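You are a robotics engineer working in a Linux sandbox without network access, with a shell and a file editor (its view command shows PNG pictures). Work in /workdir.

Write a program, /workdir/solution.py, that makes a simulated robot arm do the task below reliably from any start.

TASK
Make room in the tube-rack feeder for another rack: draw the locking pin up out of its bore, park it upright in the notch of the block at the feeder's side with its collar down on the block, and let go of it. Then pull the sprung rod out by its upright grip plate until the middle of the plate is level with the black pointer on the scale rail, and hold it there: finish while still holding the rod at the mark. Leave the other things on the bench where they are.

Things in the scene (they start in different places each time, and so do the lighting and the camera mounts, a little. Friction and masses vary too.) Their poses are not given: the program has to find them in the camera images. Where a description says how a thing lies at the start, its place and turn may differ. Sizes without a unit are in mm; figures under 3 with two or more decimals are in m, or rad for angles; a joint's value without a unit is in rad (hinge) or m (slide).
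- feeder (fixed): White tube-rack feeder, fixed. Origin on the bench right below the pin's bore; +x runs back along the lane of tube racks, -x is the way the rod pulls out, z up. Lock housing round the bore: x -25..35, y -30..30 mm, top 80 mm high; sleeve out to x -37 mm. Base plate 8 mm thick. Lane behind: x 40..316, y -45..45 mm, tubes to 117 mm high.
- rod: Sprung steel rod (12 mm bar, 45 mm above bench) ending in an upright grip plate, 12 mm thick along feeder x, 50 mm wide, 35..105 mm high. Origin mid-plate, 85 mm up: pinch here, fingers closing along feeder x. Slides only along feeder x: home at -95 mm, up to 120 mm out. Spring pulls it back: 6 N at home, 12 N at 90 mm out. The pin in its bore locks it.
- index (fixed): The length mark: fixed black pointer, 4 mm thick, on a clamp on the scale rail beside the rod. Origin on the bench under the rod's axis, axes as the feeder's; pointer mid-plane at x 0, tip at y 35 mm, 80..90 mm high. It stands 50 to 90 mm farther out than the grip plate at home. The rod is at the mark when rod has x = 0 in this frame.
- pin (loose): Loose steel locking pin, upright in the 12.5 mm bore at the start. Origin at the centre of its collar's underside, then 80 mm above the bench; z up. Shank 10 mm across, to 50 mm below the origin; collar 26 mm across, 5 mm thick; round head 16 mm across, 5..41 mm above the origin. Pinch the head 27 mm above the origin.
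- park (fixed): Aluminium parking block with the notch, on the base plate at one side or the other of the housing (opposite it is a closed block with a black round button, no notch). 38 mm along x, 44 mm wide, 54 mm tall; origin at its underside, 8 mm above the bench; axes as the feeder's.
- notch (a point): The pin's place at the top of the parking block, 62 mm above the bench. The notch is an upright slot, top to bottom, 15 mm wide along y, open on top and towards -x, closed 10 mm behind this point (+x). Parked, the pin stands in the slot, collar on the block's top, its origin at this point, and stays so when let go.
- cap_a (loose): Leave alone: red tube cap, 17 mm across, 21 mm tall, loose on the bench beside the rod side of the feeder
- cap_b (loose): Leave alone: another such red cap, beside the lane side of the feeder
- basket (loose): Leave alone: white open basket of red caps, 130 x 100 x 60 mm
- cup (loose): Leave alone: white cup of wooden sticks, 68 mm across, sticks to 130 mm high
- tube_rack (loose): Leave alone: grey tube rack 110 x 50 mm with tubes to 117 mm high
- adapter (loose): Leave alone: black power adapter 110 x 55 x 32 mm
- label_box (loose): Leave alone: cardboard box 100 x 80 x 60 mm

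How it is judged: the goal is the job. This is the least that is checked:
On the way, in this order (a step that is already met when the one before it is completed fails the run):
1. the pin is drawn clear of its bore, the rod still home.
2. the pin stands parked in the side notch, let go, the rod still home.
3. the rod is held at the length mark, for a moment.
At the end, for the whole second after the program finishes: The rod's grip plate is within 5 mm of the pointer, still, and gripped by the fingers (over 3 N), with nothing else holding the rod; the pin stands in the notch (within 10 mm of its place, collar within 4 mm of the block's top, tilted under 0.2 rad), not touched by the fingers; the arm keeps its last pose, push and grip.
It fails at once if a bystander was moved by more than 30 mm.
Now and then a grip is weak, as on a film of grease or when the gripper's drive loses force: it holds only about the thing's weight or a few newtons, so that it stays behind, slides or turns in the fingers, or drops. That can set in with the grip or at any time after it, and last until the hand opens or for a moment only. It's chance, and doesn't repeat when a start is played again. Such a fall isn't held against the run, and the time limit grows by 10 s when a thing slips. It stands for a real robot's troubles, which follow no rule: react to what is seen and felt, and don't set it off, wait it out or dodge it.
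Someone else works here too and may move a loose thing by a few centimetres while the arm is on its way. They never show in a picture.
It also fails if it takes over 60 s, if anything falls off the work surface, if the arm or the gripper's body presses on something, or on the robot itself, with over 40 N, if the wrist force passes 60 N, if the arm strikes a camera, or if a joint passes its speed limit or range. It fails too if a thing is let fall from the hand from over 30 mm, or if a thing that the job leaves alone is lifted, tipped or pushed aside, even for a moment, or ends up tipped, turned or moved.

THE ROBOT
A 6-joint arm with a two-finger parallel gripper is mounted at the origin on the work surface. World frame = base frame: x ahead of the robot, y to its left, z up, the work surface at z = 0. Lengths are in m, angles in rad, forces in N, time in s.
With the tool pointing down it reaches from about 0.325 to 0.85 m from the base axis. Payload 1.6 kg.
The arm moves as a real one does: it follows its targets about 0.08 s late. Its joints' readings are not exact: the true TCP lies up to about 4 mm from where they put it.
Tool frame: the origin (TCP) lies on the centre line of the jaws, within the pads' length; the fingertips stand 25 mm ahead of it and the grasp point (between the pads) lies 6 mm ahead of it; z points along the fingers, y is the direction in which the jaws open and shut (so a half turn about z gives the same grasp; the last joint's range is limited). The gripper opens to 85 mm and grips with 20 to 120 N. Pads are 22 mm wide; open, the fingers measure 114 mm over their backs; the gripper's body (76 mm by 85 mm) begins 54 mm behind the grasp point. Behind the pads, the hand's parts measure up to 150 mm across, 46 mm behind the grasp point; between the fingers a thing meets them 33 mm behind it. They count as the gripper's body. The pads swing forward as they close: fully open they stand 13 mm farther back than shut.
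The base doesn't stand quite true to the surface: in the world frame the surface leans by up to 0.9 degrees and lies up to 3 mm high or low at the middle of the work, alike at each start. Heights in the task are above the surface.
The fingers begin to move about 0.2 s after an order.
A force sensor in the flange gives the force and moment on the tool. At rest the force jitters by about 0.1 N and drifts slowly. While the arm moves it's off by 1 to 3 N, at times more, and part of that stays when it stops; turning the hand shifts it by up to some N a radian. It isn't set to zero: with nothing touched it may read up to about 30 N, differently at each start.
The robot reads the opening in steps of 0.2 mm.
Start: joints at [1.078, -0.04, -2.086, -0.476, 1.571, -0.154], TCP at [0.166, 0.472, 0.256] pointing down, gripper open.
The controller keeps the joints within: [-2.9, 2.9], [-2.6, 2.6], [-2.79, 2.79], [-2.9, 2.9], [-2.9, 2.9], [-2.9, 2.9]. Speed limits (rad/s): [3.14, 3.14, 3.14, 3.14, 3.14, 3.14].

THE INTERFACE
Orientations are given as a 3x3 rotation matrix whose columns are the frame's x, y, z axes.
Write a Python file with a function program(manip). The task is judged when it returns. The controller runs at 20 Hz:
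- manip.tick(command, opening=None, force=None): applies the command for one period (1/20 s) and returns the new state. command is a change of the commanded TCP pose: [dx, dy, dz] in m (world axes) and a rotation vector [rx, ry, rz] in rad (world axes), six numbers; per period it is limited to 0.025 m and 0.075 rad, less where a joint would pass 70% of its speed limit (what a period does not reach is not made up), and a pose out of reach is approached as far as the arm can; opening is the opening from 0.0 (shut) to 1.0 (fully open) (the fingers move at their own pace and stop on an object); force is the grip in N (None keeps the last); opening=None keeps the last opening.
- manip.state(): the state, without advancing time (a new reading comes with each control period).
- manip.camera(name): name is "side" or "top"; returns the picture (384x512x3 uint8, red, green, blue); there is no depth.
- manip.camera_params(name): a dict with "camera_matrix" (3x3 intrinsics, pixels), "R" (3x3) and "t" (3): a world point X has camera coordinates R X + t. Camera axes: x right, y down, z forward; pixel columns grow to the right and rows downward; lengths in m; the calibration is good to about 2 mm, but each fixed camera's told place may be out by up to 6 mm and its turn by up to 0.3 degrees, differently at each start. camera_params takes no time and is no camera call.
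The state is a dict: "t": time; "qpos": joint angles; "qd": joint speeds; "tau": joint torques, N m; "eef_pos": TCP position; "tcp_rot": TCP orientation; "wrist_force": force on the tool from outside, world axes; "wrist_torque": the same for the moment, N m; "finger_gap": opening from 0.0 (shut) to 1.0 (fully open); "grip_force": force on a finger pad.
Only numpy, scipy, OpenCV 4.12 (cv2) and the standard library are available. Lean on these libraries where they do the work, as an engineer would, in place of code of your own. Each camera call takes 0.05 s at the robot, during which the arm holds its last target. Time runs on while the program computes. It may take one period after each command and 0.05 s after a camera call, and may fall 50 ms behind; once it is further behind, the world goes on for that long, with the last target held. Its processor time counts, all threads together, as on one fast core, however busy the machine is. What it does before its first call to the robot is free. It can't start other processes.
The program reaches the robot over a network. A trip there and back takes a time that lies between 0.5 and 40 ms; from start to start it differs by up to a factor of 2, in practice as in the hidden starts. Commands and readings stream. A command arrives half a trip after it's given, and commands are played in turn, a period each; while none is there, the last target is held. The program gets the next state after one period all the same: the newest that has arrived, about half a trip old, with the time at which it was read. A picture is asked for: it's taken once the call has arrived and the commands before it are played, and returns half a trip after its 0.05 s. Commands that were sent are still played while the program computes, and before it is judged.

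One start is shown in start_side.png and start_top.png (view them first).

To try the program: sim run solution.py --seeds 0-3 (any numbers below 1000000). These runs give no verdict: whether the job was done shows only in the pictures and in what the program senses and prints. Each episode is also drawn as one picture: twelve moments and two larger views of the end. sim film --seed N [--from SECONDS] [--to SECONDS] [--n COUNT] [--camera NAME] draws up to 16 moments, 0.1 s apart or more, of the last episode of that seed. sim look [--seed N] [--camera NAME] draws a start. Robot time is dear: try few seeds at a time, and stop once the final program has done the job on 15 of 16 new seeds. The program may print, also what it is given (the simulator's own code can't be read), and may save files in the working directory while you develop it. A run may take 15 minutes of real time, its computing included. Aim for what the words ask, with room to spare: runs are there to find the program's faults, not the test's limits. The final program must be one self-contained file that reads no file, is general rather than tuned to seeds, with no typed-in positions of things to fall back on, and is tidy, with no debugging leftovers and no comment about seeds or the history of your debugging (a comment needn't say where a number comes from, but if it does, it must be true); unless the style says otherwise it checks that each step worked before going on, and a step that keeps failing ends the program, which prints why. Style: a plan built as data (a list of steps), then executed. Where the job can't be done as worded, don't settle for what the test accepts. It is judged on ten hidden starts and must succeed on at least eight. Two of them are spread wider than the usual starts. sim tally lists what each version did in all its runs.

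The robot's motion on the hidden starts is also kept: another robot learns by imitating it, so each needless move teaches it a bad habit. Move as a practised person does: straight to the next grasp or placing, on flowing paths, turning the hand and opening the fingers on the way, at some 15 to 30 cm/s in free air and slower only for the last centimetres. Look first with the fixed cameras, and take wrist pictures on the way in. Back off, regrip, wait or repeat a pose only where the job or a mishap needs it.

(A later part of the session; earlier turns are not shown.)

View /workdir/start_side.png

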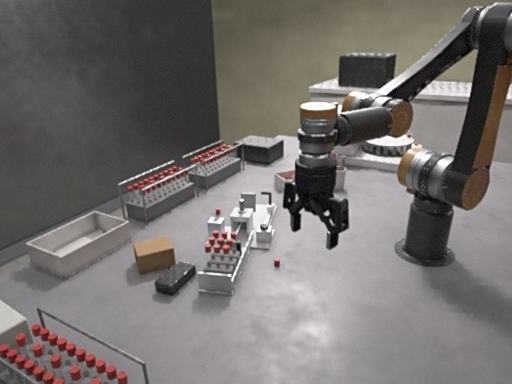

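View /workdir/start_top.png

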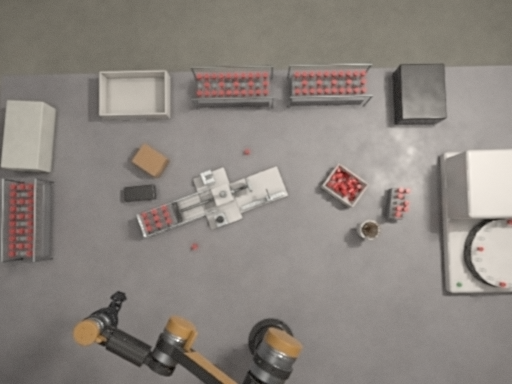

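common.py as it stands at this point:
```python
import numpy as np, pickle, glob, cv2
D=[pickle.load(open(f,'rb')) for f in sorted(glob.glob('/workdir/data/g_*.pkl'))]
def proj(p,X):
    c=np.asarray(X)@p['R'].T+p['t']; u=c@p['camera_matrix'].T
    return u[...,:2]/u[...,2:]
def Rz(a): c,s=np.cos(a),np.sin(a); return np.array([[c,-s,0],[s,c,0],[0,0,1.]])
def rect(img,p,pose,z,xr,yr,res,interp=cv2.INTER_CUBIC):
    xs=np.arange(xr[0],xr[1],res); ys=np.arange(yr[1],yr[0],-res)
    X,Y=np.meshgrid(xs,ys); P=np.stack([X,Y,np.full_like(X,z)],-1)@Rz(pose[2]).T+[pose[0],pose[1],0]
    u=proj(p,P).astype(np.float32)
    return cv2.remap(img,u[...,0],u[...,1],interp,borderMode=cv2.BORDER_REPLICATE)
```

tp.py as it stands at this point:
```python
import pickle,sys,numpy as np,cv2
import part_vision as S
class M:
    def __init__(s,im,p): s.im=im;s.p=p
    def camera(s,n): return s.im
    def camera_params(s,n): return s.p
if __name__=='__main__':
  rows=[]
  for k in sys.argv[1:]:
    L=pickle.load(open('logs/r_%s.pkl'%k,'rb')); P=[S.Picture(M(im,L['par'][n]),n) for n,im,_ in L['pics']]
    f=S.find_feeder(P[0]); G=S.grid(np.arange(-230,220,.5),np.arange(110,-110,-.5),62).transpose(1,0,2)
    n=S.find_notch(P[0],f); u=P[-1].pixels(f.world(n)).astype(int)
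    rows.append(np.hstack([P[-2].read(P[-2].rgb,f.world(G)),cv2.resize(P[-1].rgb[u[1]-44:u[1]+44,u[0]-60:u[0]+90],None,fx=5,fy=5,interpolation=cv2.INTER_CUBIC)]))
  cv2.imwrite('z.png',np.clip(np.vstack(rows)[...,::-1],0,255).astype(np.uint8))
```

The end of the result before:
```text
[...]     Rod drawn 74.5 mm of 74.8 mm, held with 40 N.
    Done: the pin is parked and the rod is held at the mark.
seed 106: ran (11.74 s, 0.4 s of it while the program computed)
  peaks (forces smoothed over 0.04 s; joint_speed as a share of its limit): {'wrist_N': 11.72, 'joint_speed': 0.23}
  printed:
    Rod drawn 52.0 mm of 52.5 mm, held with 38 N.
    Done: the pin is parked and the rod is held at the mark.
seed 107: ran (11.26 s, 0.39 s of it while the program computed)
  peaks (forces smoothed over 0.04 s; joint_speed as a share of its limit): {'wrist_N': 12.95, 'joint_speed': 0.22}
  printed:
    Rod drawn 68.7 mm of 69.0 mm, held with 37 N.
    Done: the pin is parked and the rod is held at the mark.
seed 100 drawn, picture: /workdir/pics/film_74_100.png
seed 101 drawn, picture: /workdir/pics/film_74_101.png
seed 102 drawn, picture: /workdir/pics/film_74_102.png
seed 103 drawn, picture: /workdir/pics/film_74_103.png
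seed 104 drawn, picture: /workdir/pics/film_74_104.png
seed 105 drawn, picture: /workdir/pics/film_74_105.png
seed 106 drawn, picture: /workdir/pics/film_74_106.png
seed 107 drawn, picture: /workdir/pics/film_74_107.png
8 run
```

```bash
cd /workdir; sim run solution.py --seeds 108-115 | grep -v drawn, ; cat > ends.py <<'E'
import cv2,glob,numpy as np,sys
for name,seeds in (('z.png',range(100,108)),('z2.png',range(108,116))):
    T=[]
    for s in seeds:
        a=cv2.imread(sorted(glob.glob('pics/film_*_%d.png'%s))[-1])
        t=cv2.resize(a[675+160:675+330,600+190:600+430],None,fx=3.6,fy=3.6,interpolation=cv2.INTER_CUBIC); t=np.clip(t*(125/np.median(t)),0,255).astype(np.uint8)
        cv2.putText(t,str(s),(5,30),0,1,(0,255,255),2);T.append(t)
    cv2.imwrite(name,np.vstack([np.hstack(T[i:i+2]) for i in range(0,8,2)]))
E
python3 ends.py
```

View /workdir/z.png

View /workdir/z2.png

```text
seed 108: ran (12.16 s, 0.42 s of it while the program computed)
  peaks (forces smoothed over 0.04 s; joint_speed as a share of its limit): {'wrist_N': 15.33, 'joint_speed': 0.22}
  printed:
    Rod drawn 80.6 mm of 81.0 mm, held with 40 N.
    Done: the pin is parked and the rod is held at the mark.
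seed 109: ran (11.77 s, 0.41 s of it while the program computed)
  peaks (forces smoothed over 0.04 s; joint_speed as a share of its limit): {'wrist_N': 11.25, 'joint_speed': 0.24}
  printed:
    Rod drawn 65.7 mm of 66.0 mm, held with 37 N.
    Done: the pin is parked and the rod is held at the mark.
seed 110: ran (11.66 s, 0.4 s of it while the program computed)
  peaks (forces smoothed over 0.04 s; joint_speed as a share of its limit): {'wrist_N': 13.0, 'joint_speed': 0.23}
  printed:
    Rod drawn 79.8 mm of 80.2 mm, held with 38 N.
    Done: the pin is parked and the rod is held at the mark.
seed 111: ran (12.01 s, 0.39 s of it while the program computed)
  peaks (forces smoothed over 0.04 s; joint_speed as a share of its limit): {'wrist_N': 16.37, 'joint_speed': 0.21}
  printed:
    Rod drawn 58.5 mm of 59.0 mm, held with 36 N.
    Done: the pin is parked and the rod is held at the mark.
seed 112: ran (11.94 s, 0.38 s of it while the program computed)
  peaks (forces smoothed over 0.04 s; joint_speed as a share of its limit): {'wrist_N': 26.25, 'joint_speed': 0.23}
  printed:
    Rod drawn 88.0 mm of 88.2 mm, held with 38 N.
    Done: the pin is parked and the rod is held at the mark.
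seed 113: ran (11.84 s, 0.38 s of it while the program computed)
  peaks (forces smoothed over 0.04 s; joint_speed as a share of its limit): {'wrist_N': 14.91, 'joint_speed': 0.24}
  printed:
    Rod drawn 70.8 mm of 71.2 mm, held with 40 N.
    Done: the pin is parked and the rod is held at the mark.
seed 114: ran (11.79 s, 0.38 s of it while the program computed)
  peaks (forces smoothed over 0.04 s; joint_speed as a share of its limit): {'wrist_N': 13.95, 'joint_speed': 0.22}
  printed:
    Rod drawn 65.7 mm of 66.2 mm, held with 39 N.
    Done: the pin is parked and the rod is held at the mark.
seed 115: ran (11.95 s, 0.39 s of it while the program computed)
  peaks (forces smoothed over 0.04 s; joint_speed as a share of its limit): {'wrist_N': 20.51, 'joint_speed': 0.21}
  printed:
    Rod drawn 89.6 mm of 90.2 mm, held with 44 N.
    Done: the pin is parked and the rod is held at the mark.
8 run
```

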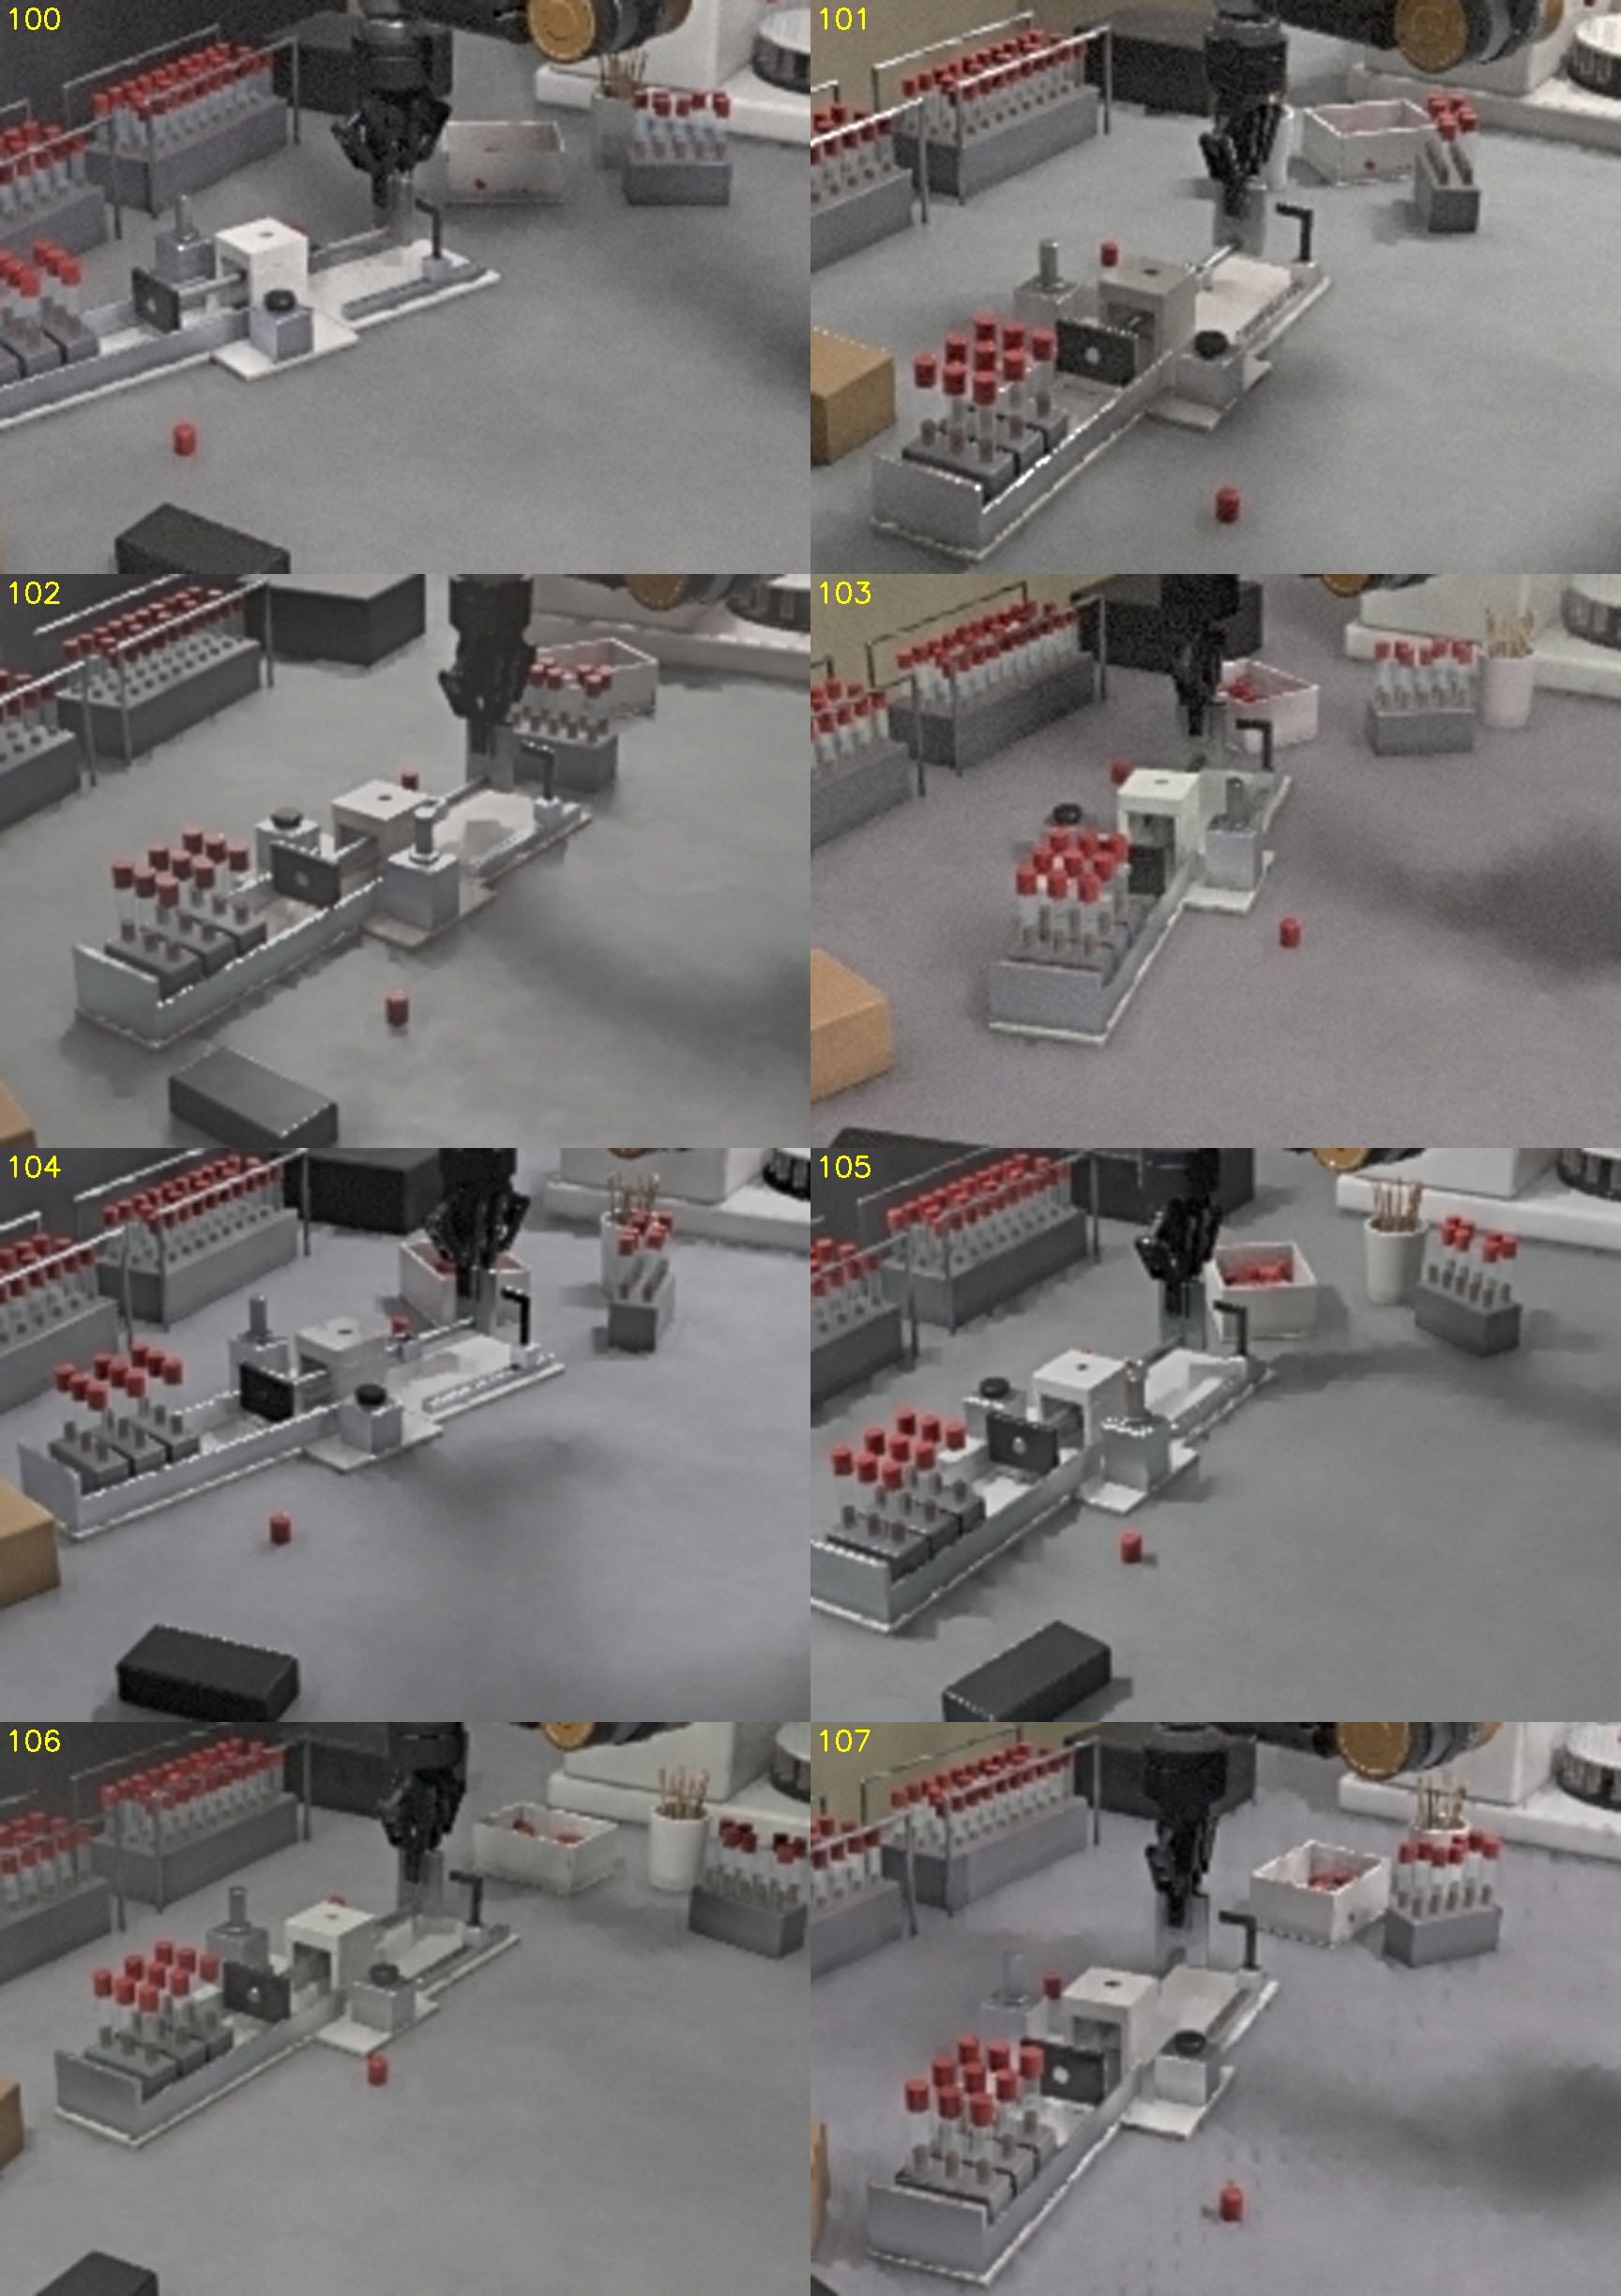

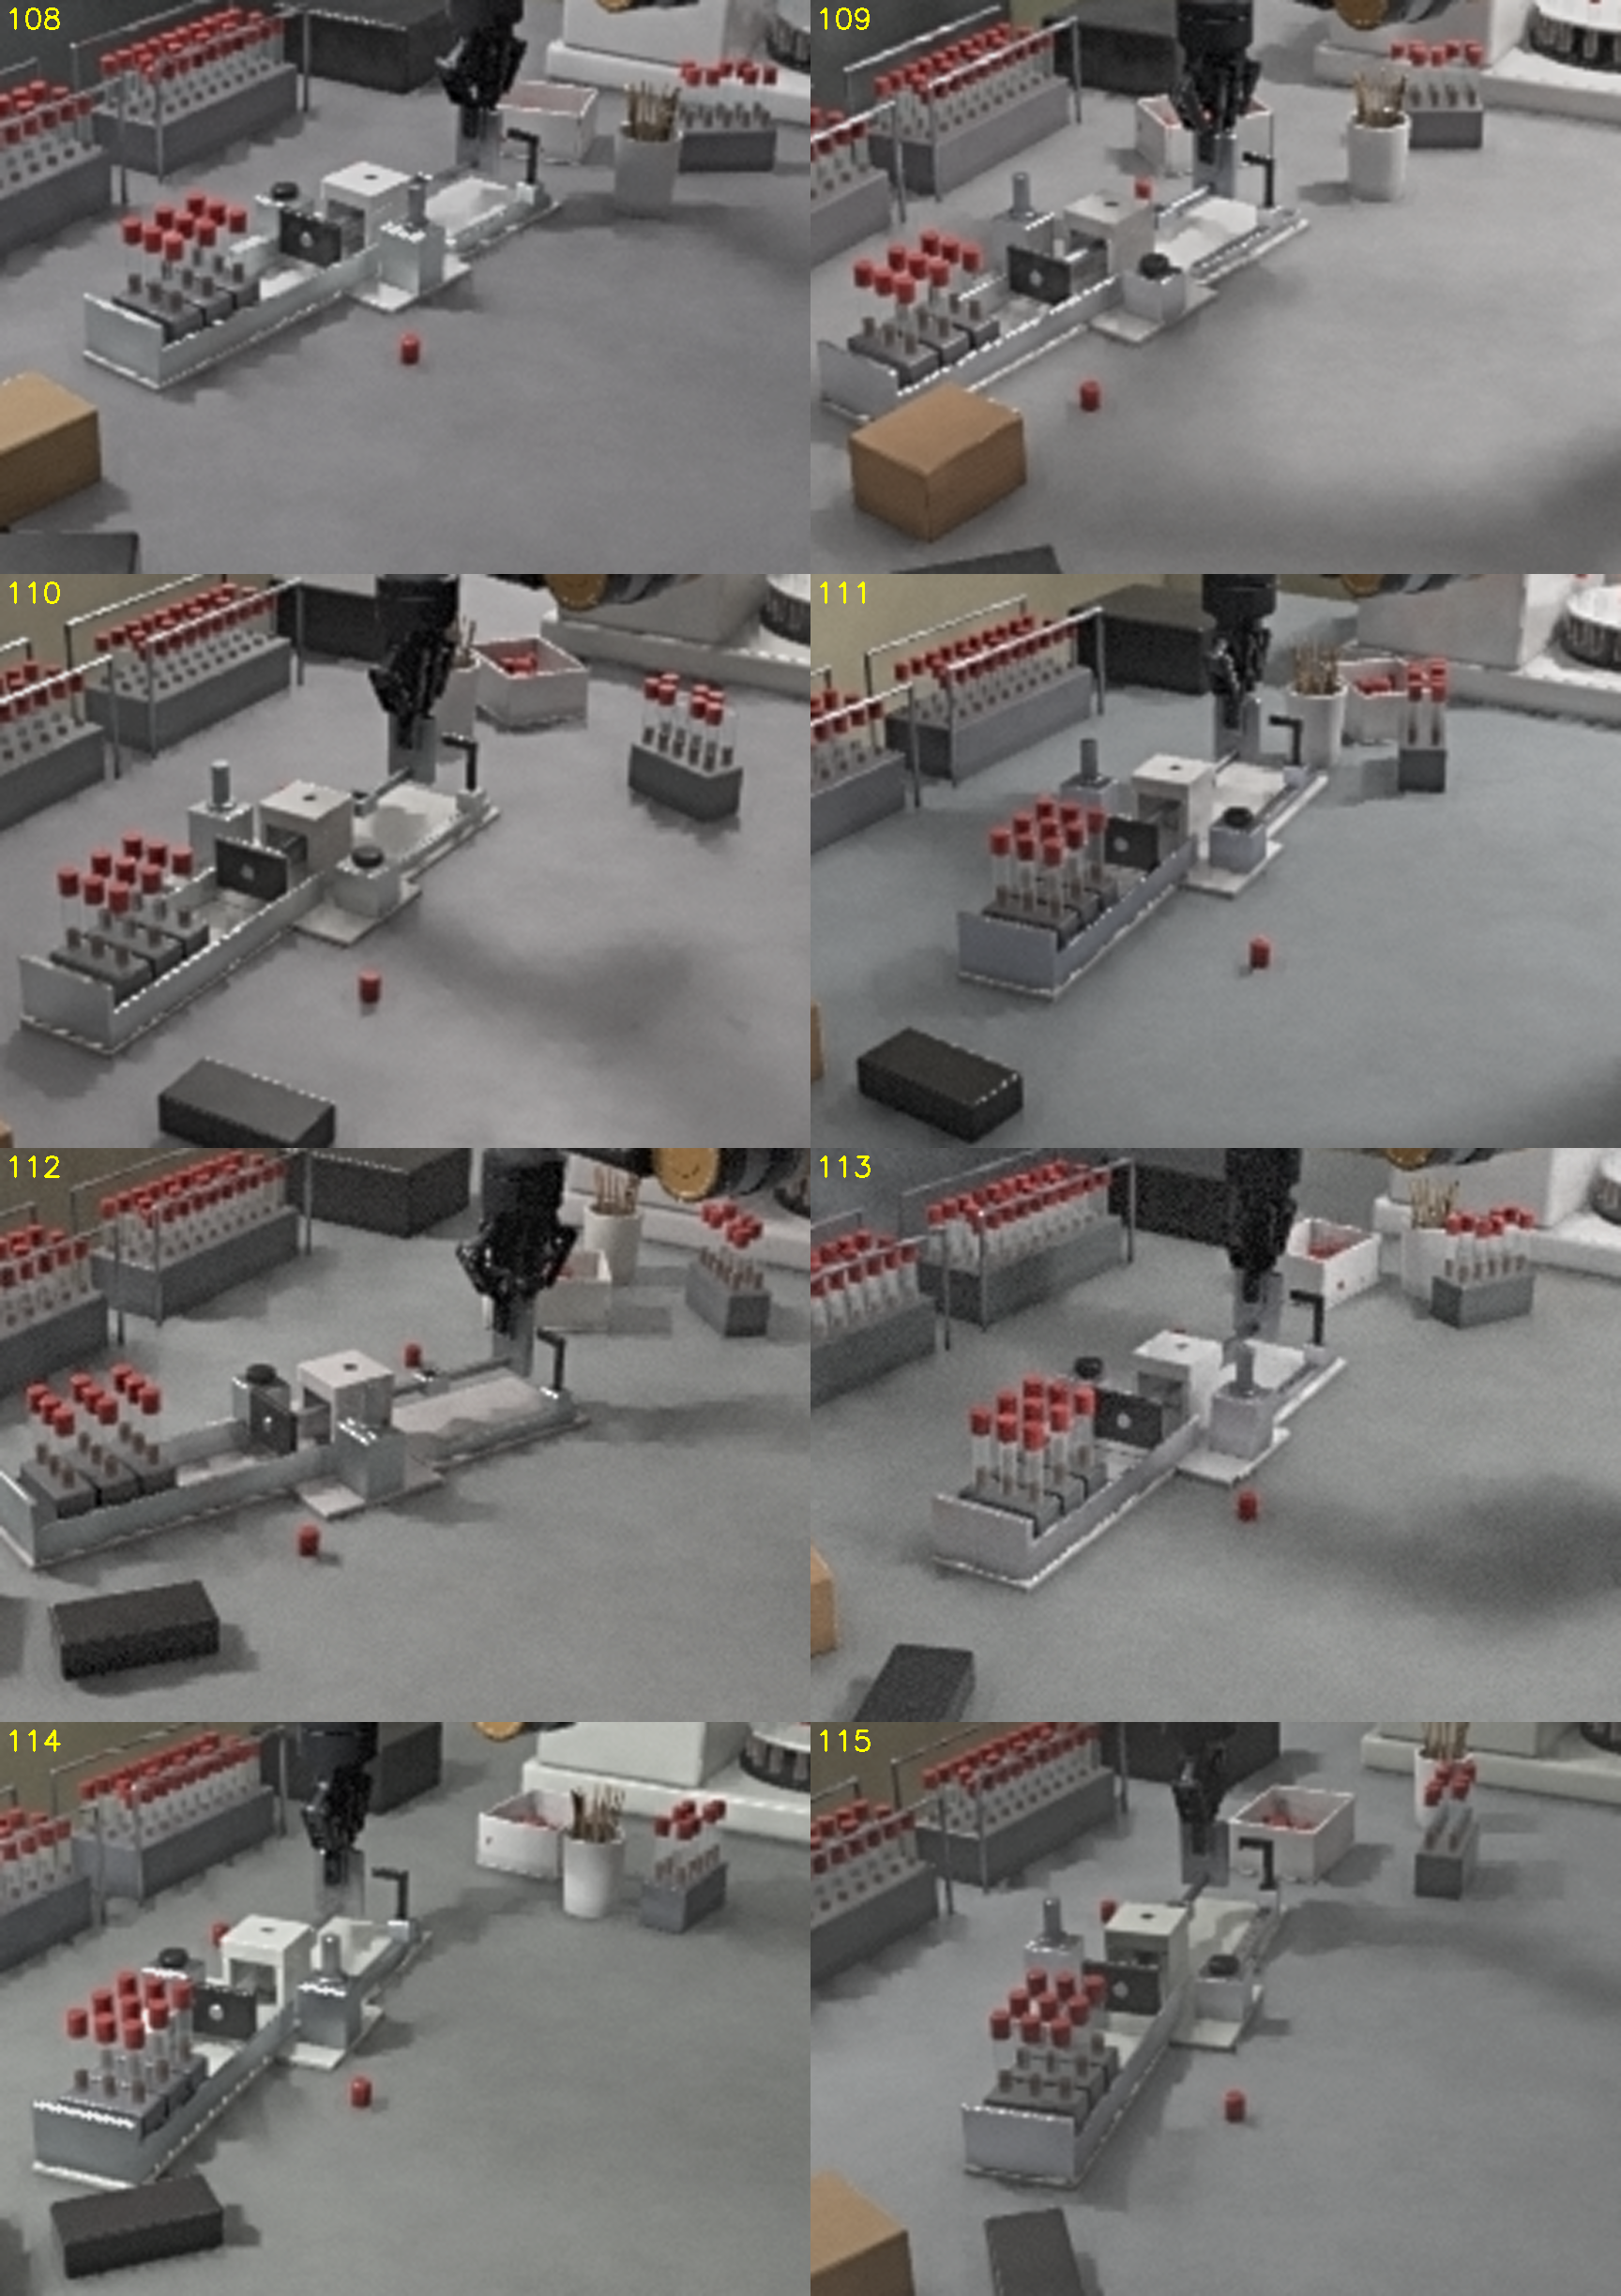

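```bash
cd /workdir; python3 - <<'E'
import cv2,glob,numpy as np
a=cv2.imread(sorted(glob.glob('pics/film_*_112.png'))[-1])
s=cv2.resize(a[675+230:675+320,600+260:600+350],None,fx=8,fy=8,interpolation=cv2.INTER_CUBIC)
t=cv2.resize(a[675+150:675+330,200:380],None,fx=4,fy=4,interpolation=cv2.INTER_CUBIC)
cv2.imwrite('z.png',np.hstack([s,t]))
import solution as S
from common import D
from tp import M
rng=np.random.default_rng(0); bad=0; E=[]
for d in D:
    P=S.Picture(M(d['top'][0],d['top_p']),'top'); f=S.find_feeder(P); n=S.find_notch(P,f); m=S.find_mark(P,f)
    for k in range(2):
        # the same picture with the world frame turned and shifted about the feeder, and the exposure changed
        R=S.turn(rng.uniform(-.7,.7)); o=f.origin+np.r_[rng.uniform(-.1,.1),rng.uniform(-.2,.2),0]
        p=dict(d['top_p']); p['R']=p['R']@R.T; p['t']=d['top_p']['t']+d['top_p']['R']@f.origin-p['R']@o
        im=np.clip(d['top'][1]*rng.uniform(.5,1.15)+rng.normal(0,3,(384,512,3)),0,255).astype(np.uint8)
        try:
            Q=S.Picture(M(im,p),'top'); g=S.find_feeder(Q); E.append([np.linalg.norm(g.origin-o)*1e3,abs(S.find_notch(Q,g)-n).max(),abs(S.find_mark(Q,g)-m)])
        except S.StepFailed as e: bad+=1; print(e)
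print(len(E),bad,np.max(E,0))
E
sim tally | tail -15; sed -n 1,32p solution.py; grep -n "print" solution.py
```

View /workdir/z.png

```text
48 0 [0.33061729 4.5        0.5       ]
version 1, grab.py: 24 runs, on seeds 0-23; peak wrist force 0 N, highest fall 0 mm, largest shift of a thing to be left alone 0 mm
version 2, hover.py: 4 runs, on seeds 0-3; peak wrist force 1 N, highest fall 0 mm, largest shift of a thing to be left alone 0 mm
version 3, dev.py: 2 runs, on seeds 0-1; peak wrist force 35 N, highest fall 0 mm, largest shift of a thing to be left alone 0 mm
version 4, cal.py: 5 runs, on seeds 8-9,12,18,20; peak wrist force 26 N, highest fall 0 mm, largest shift of a thing to be left alone 0 mm
version 5, dev.py: 6 runs, on seeds 2-7; peak wrist force 27 N, highest fall 0 mm, largest shift of a thing to be left alone 0 mm
version 6, dev.py: 8 runs, on seeds 12-19; peak wrist force 32 N, highest fall 0 mm, largest shift of a thing to be left alone 0 mm
version 7, dev_i.py: 8 runs, on seeds 2-7,13,16; peak wrist force 23 N, highest fall 68 mm, largest shift of a thing to be left alone 0 mm
version 8, dev_i.py: 6 runs, on seeds 2-7; peak wrist force 45 N, highest fall 12 mm, largest shift of a thing to be left alone 0 mm
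version 9, dev_i.py: 3 runs, on seeds 2,4,6; peak wrist force 28 N, highest fall 0 mm, largest shift of a thing to be left alone 0 mm
version 10, solution.py as it stands: 16 runs, on seeds 100-115; peak wrist force 26 N, highest fall 0 mm, largest shift of a thing to be left alone 0 mm
"""Park the feeder's locking pin in the side notch, then hold the sprung rod at the length mark."""
from collections import Counter, deque, namedtuple

import cv2
import numpy as np
from scipy import optimize
from scipy.spatial.transform import Rotation

MM = 1e-3
PERIOD = 0.05
UP = np.array([0.0, 0.0, 1.0])

# The feeder, in its own frame (mm).
HOUSING_TOP, BLOCK_TOP = 80, 62
BLOCK_Y = 78                    # the two side blocks stand this far from the rod's axis
PLATE_HOME, PLATE_THICKNESS = -95, 12
PIN_SHANK, PIN_HEAD = 50, 16
PLATE_PINCH, PIN_PINCH = 87, 28     # above the bench and above the pin's origin

# The hand (m).
GAP_OPEN = 0.085
GRASP_AHEAD = 0.006             # grasp point ahead of the TCP
CAP_BEHIND, CAP_RADIUS = 0.240, 0.030   # orange cap on top of the wrist, on the tool's axis
CAP_SHIFT = np.array([0, -0.0013, 0])   # calibrated by touching the pin


class StepFailed(Exception):
    """A step's check was not met; the message says what was found."""

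    def __init__(self, message, resume=None):
        super().__init__(message)
        self.resume = resume
576:        print(f"Rod drawn {self.plate_home - self.hand[0]:.1f} mm of {PLATE_HOME - self.mark:.1f} mm, "
613:            print(f"{job.arm.state['t']:.1f} s, {step.name}: {failure}")
615:                print(f"Stopped: could not {step.name}.")
618:    print("Done: the pin is parked and the rod is held at the mark.")
```

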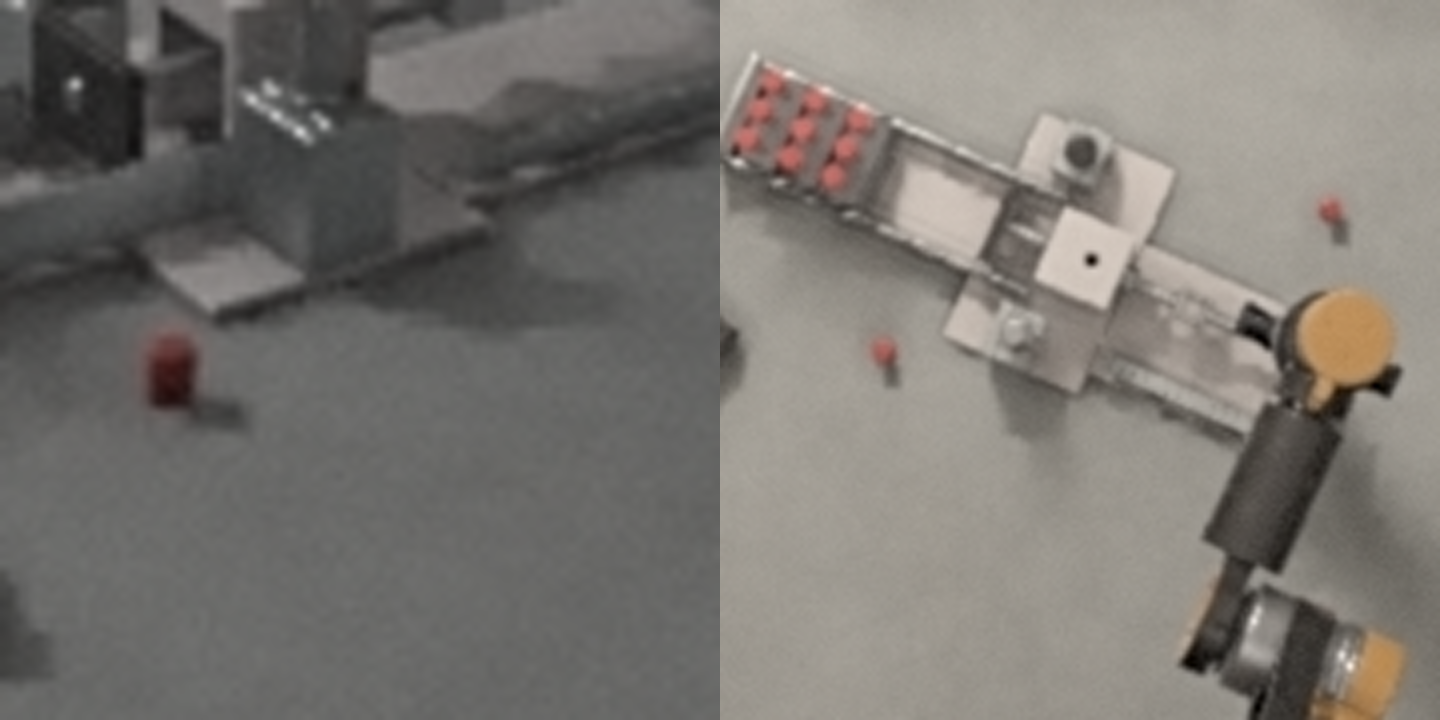

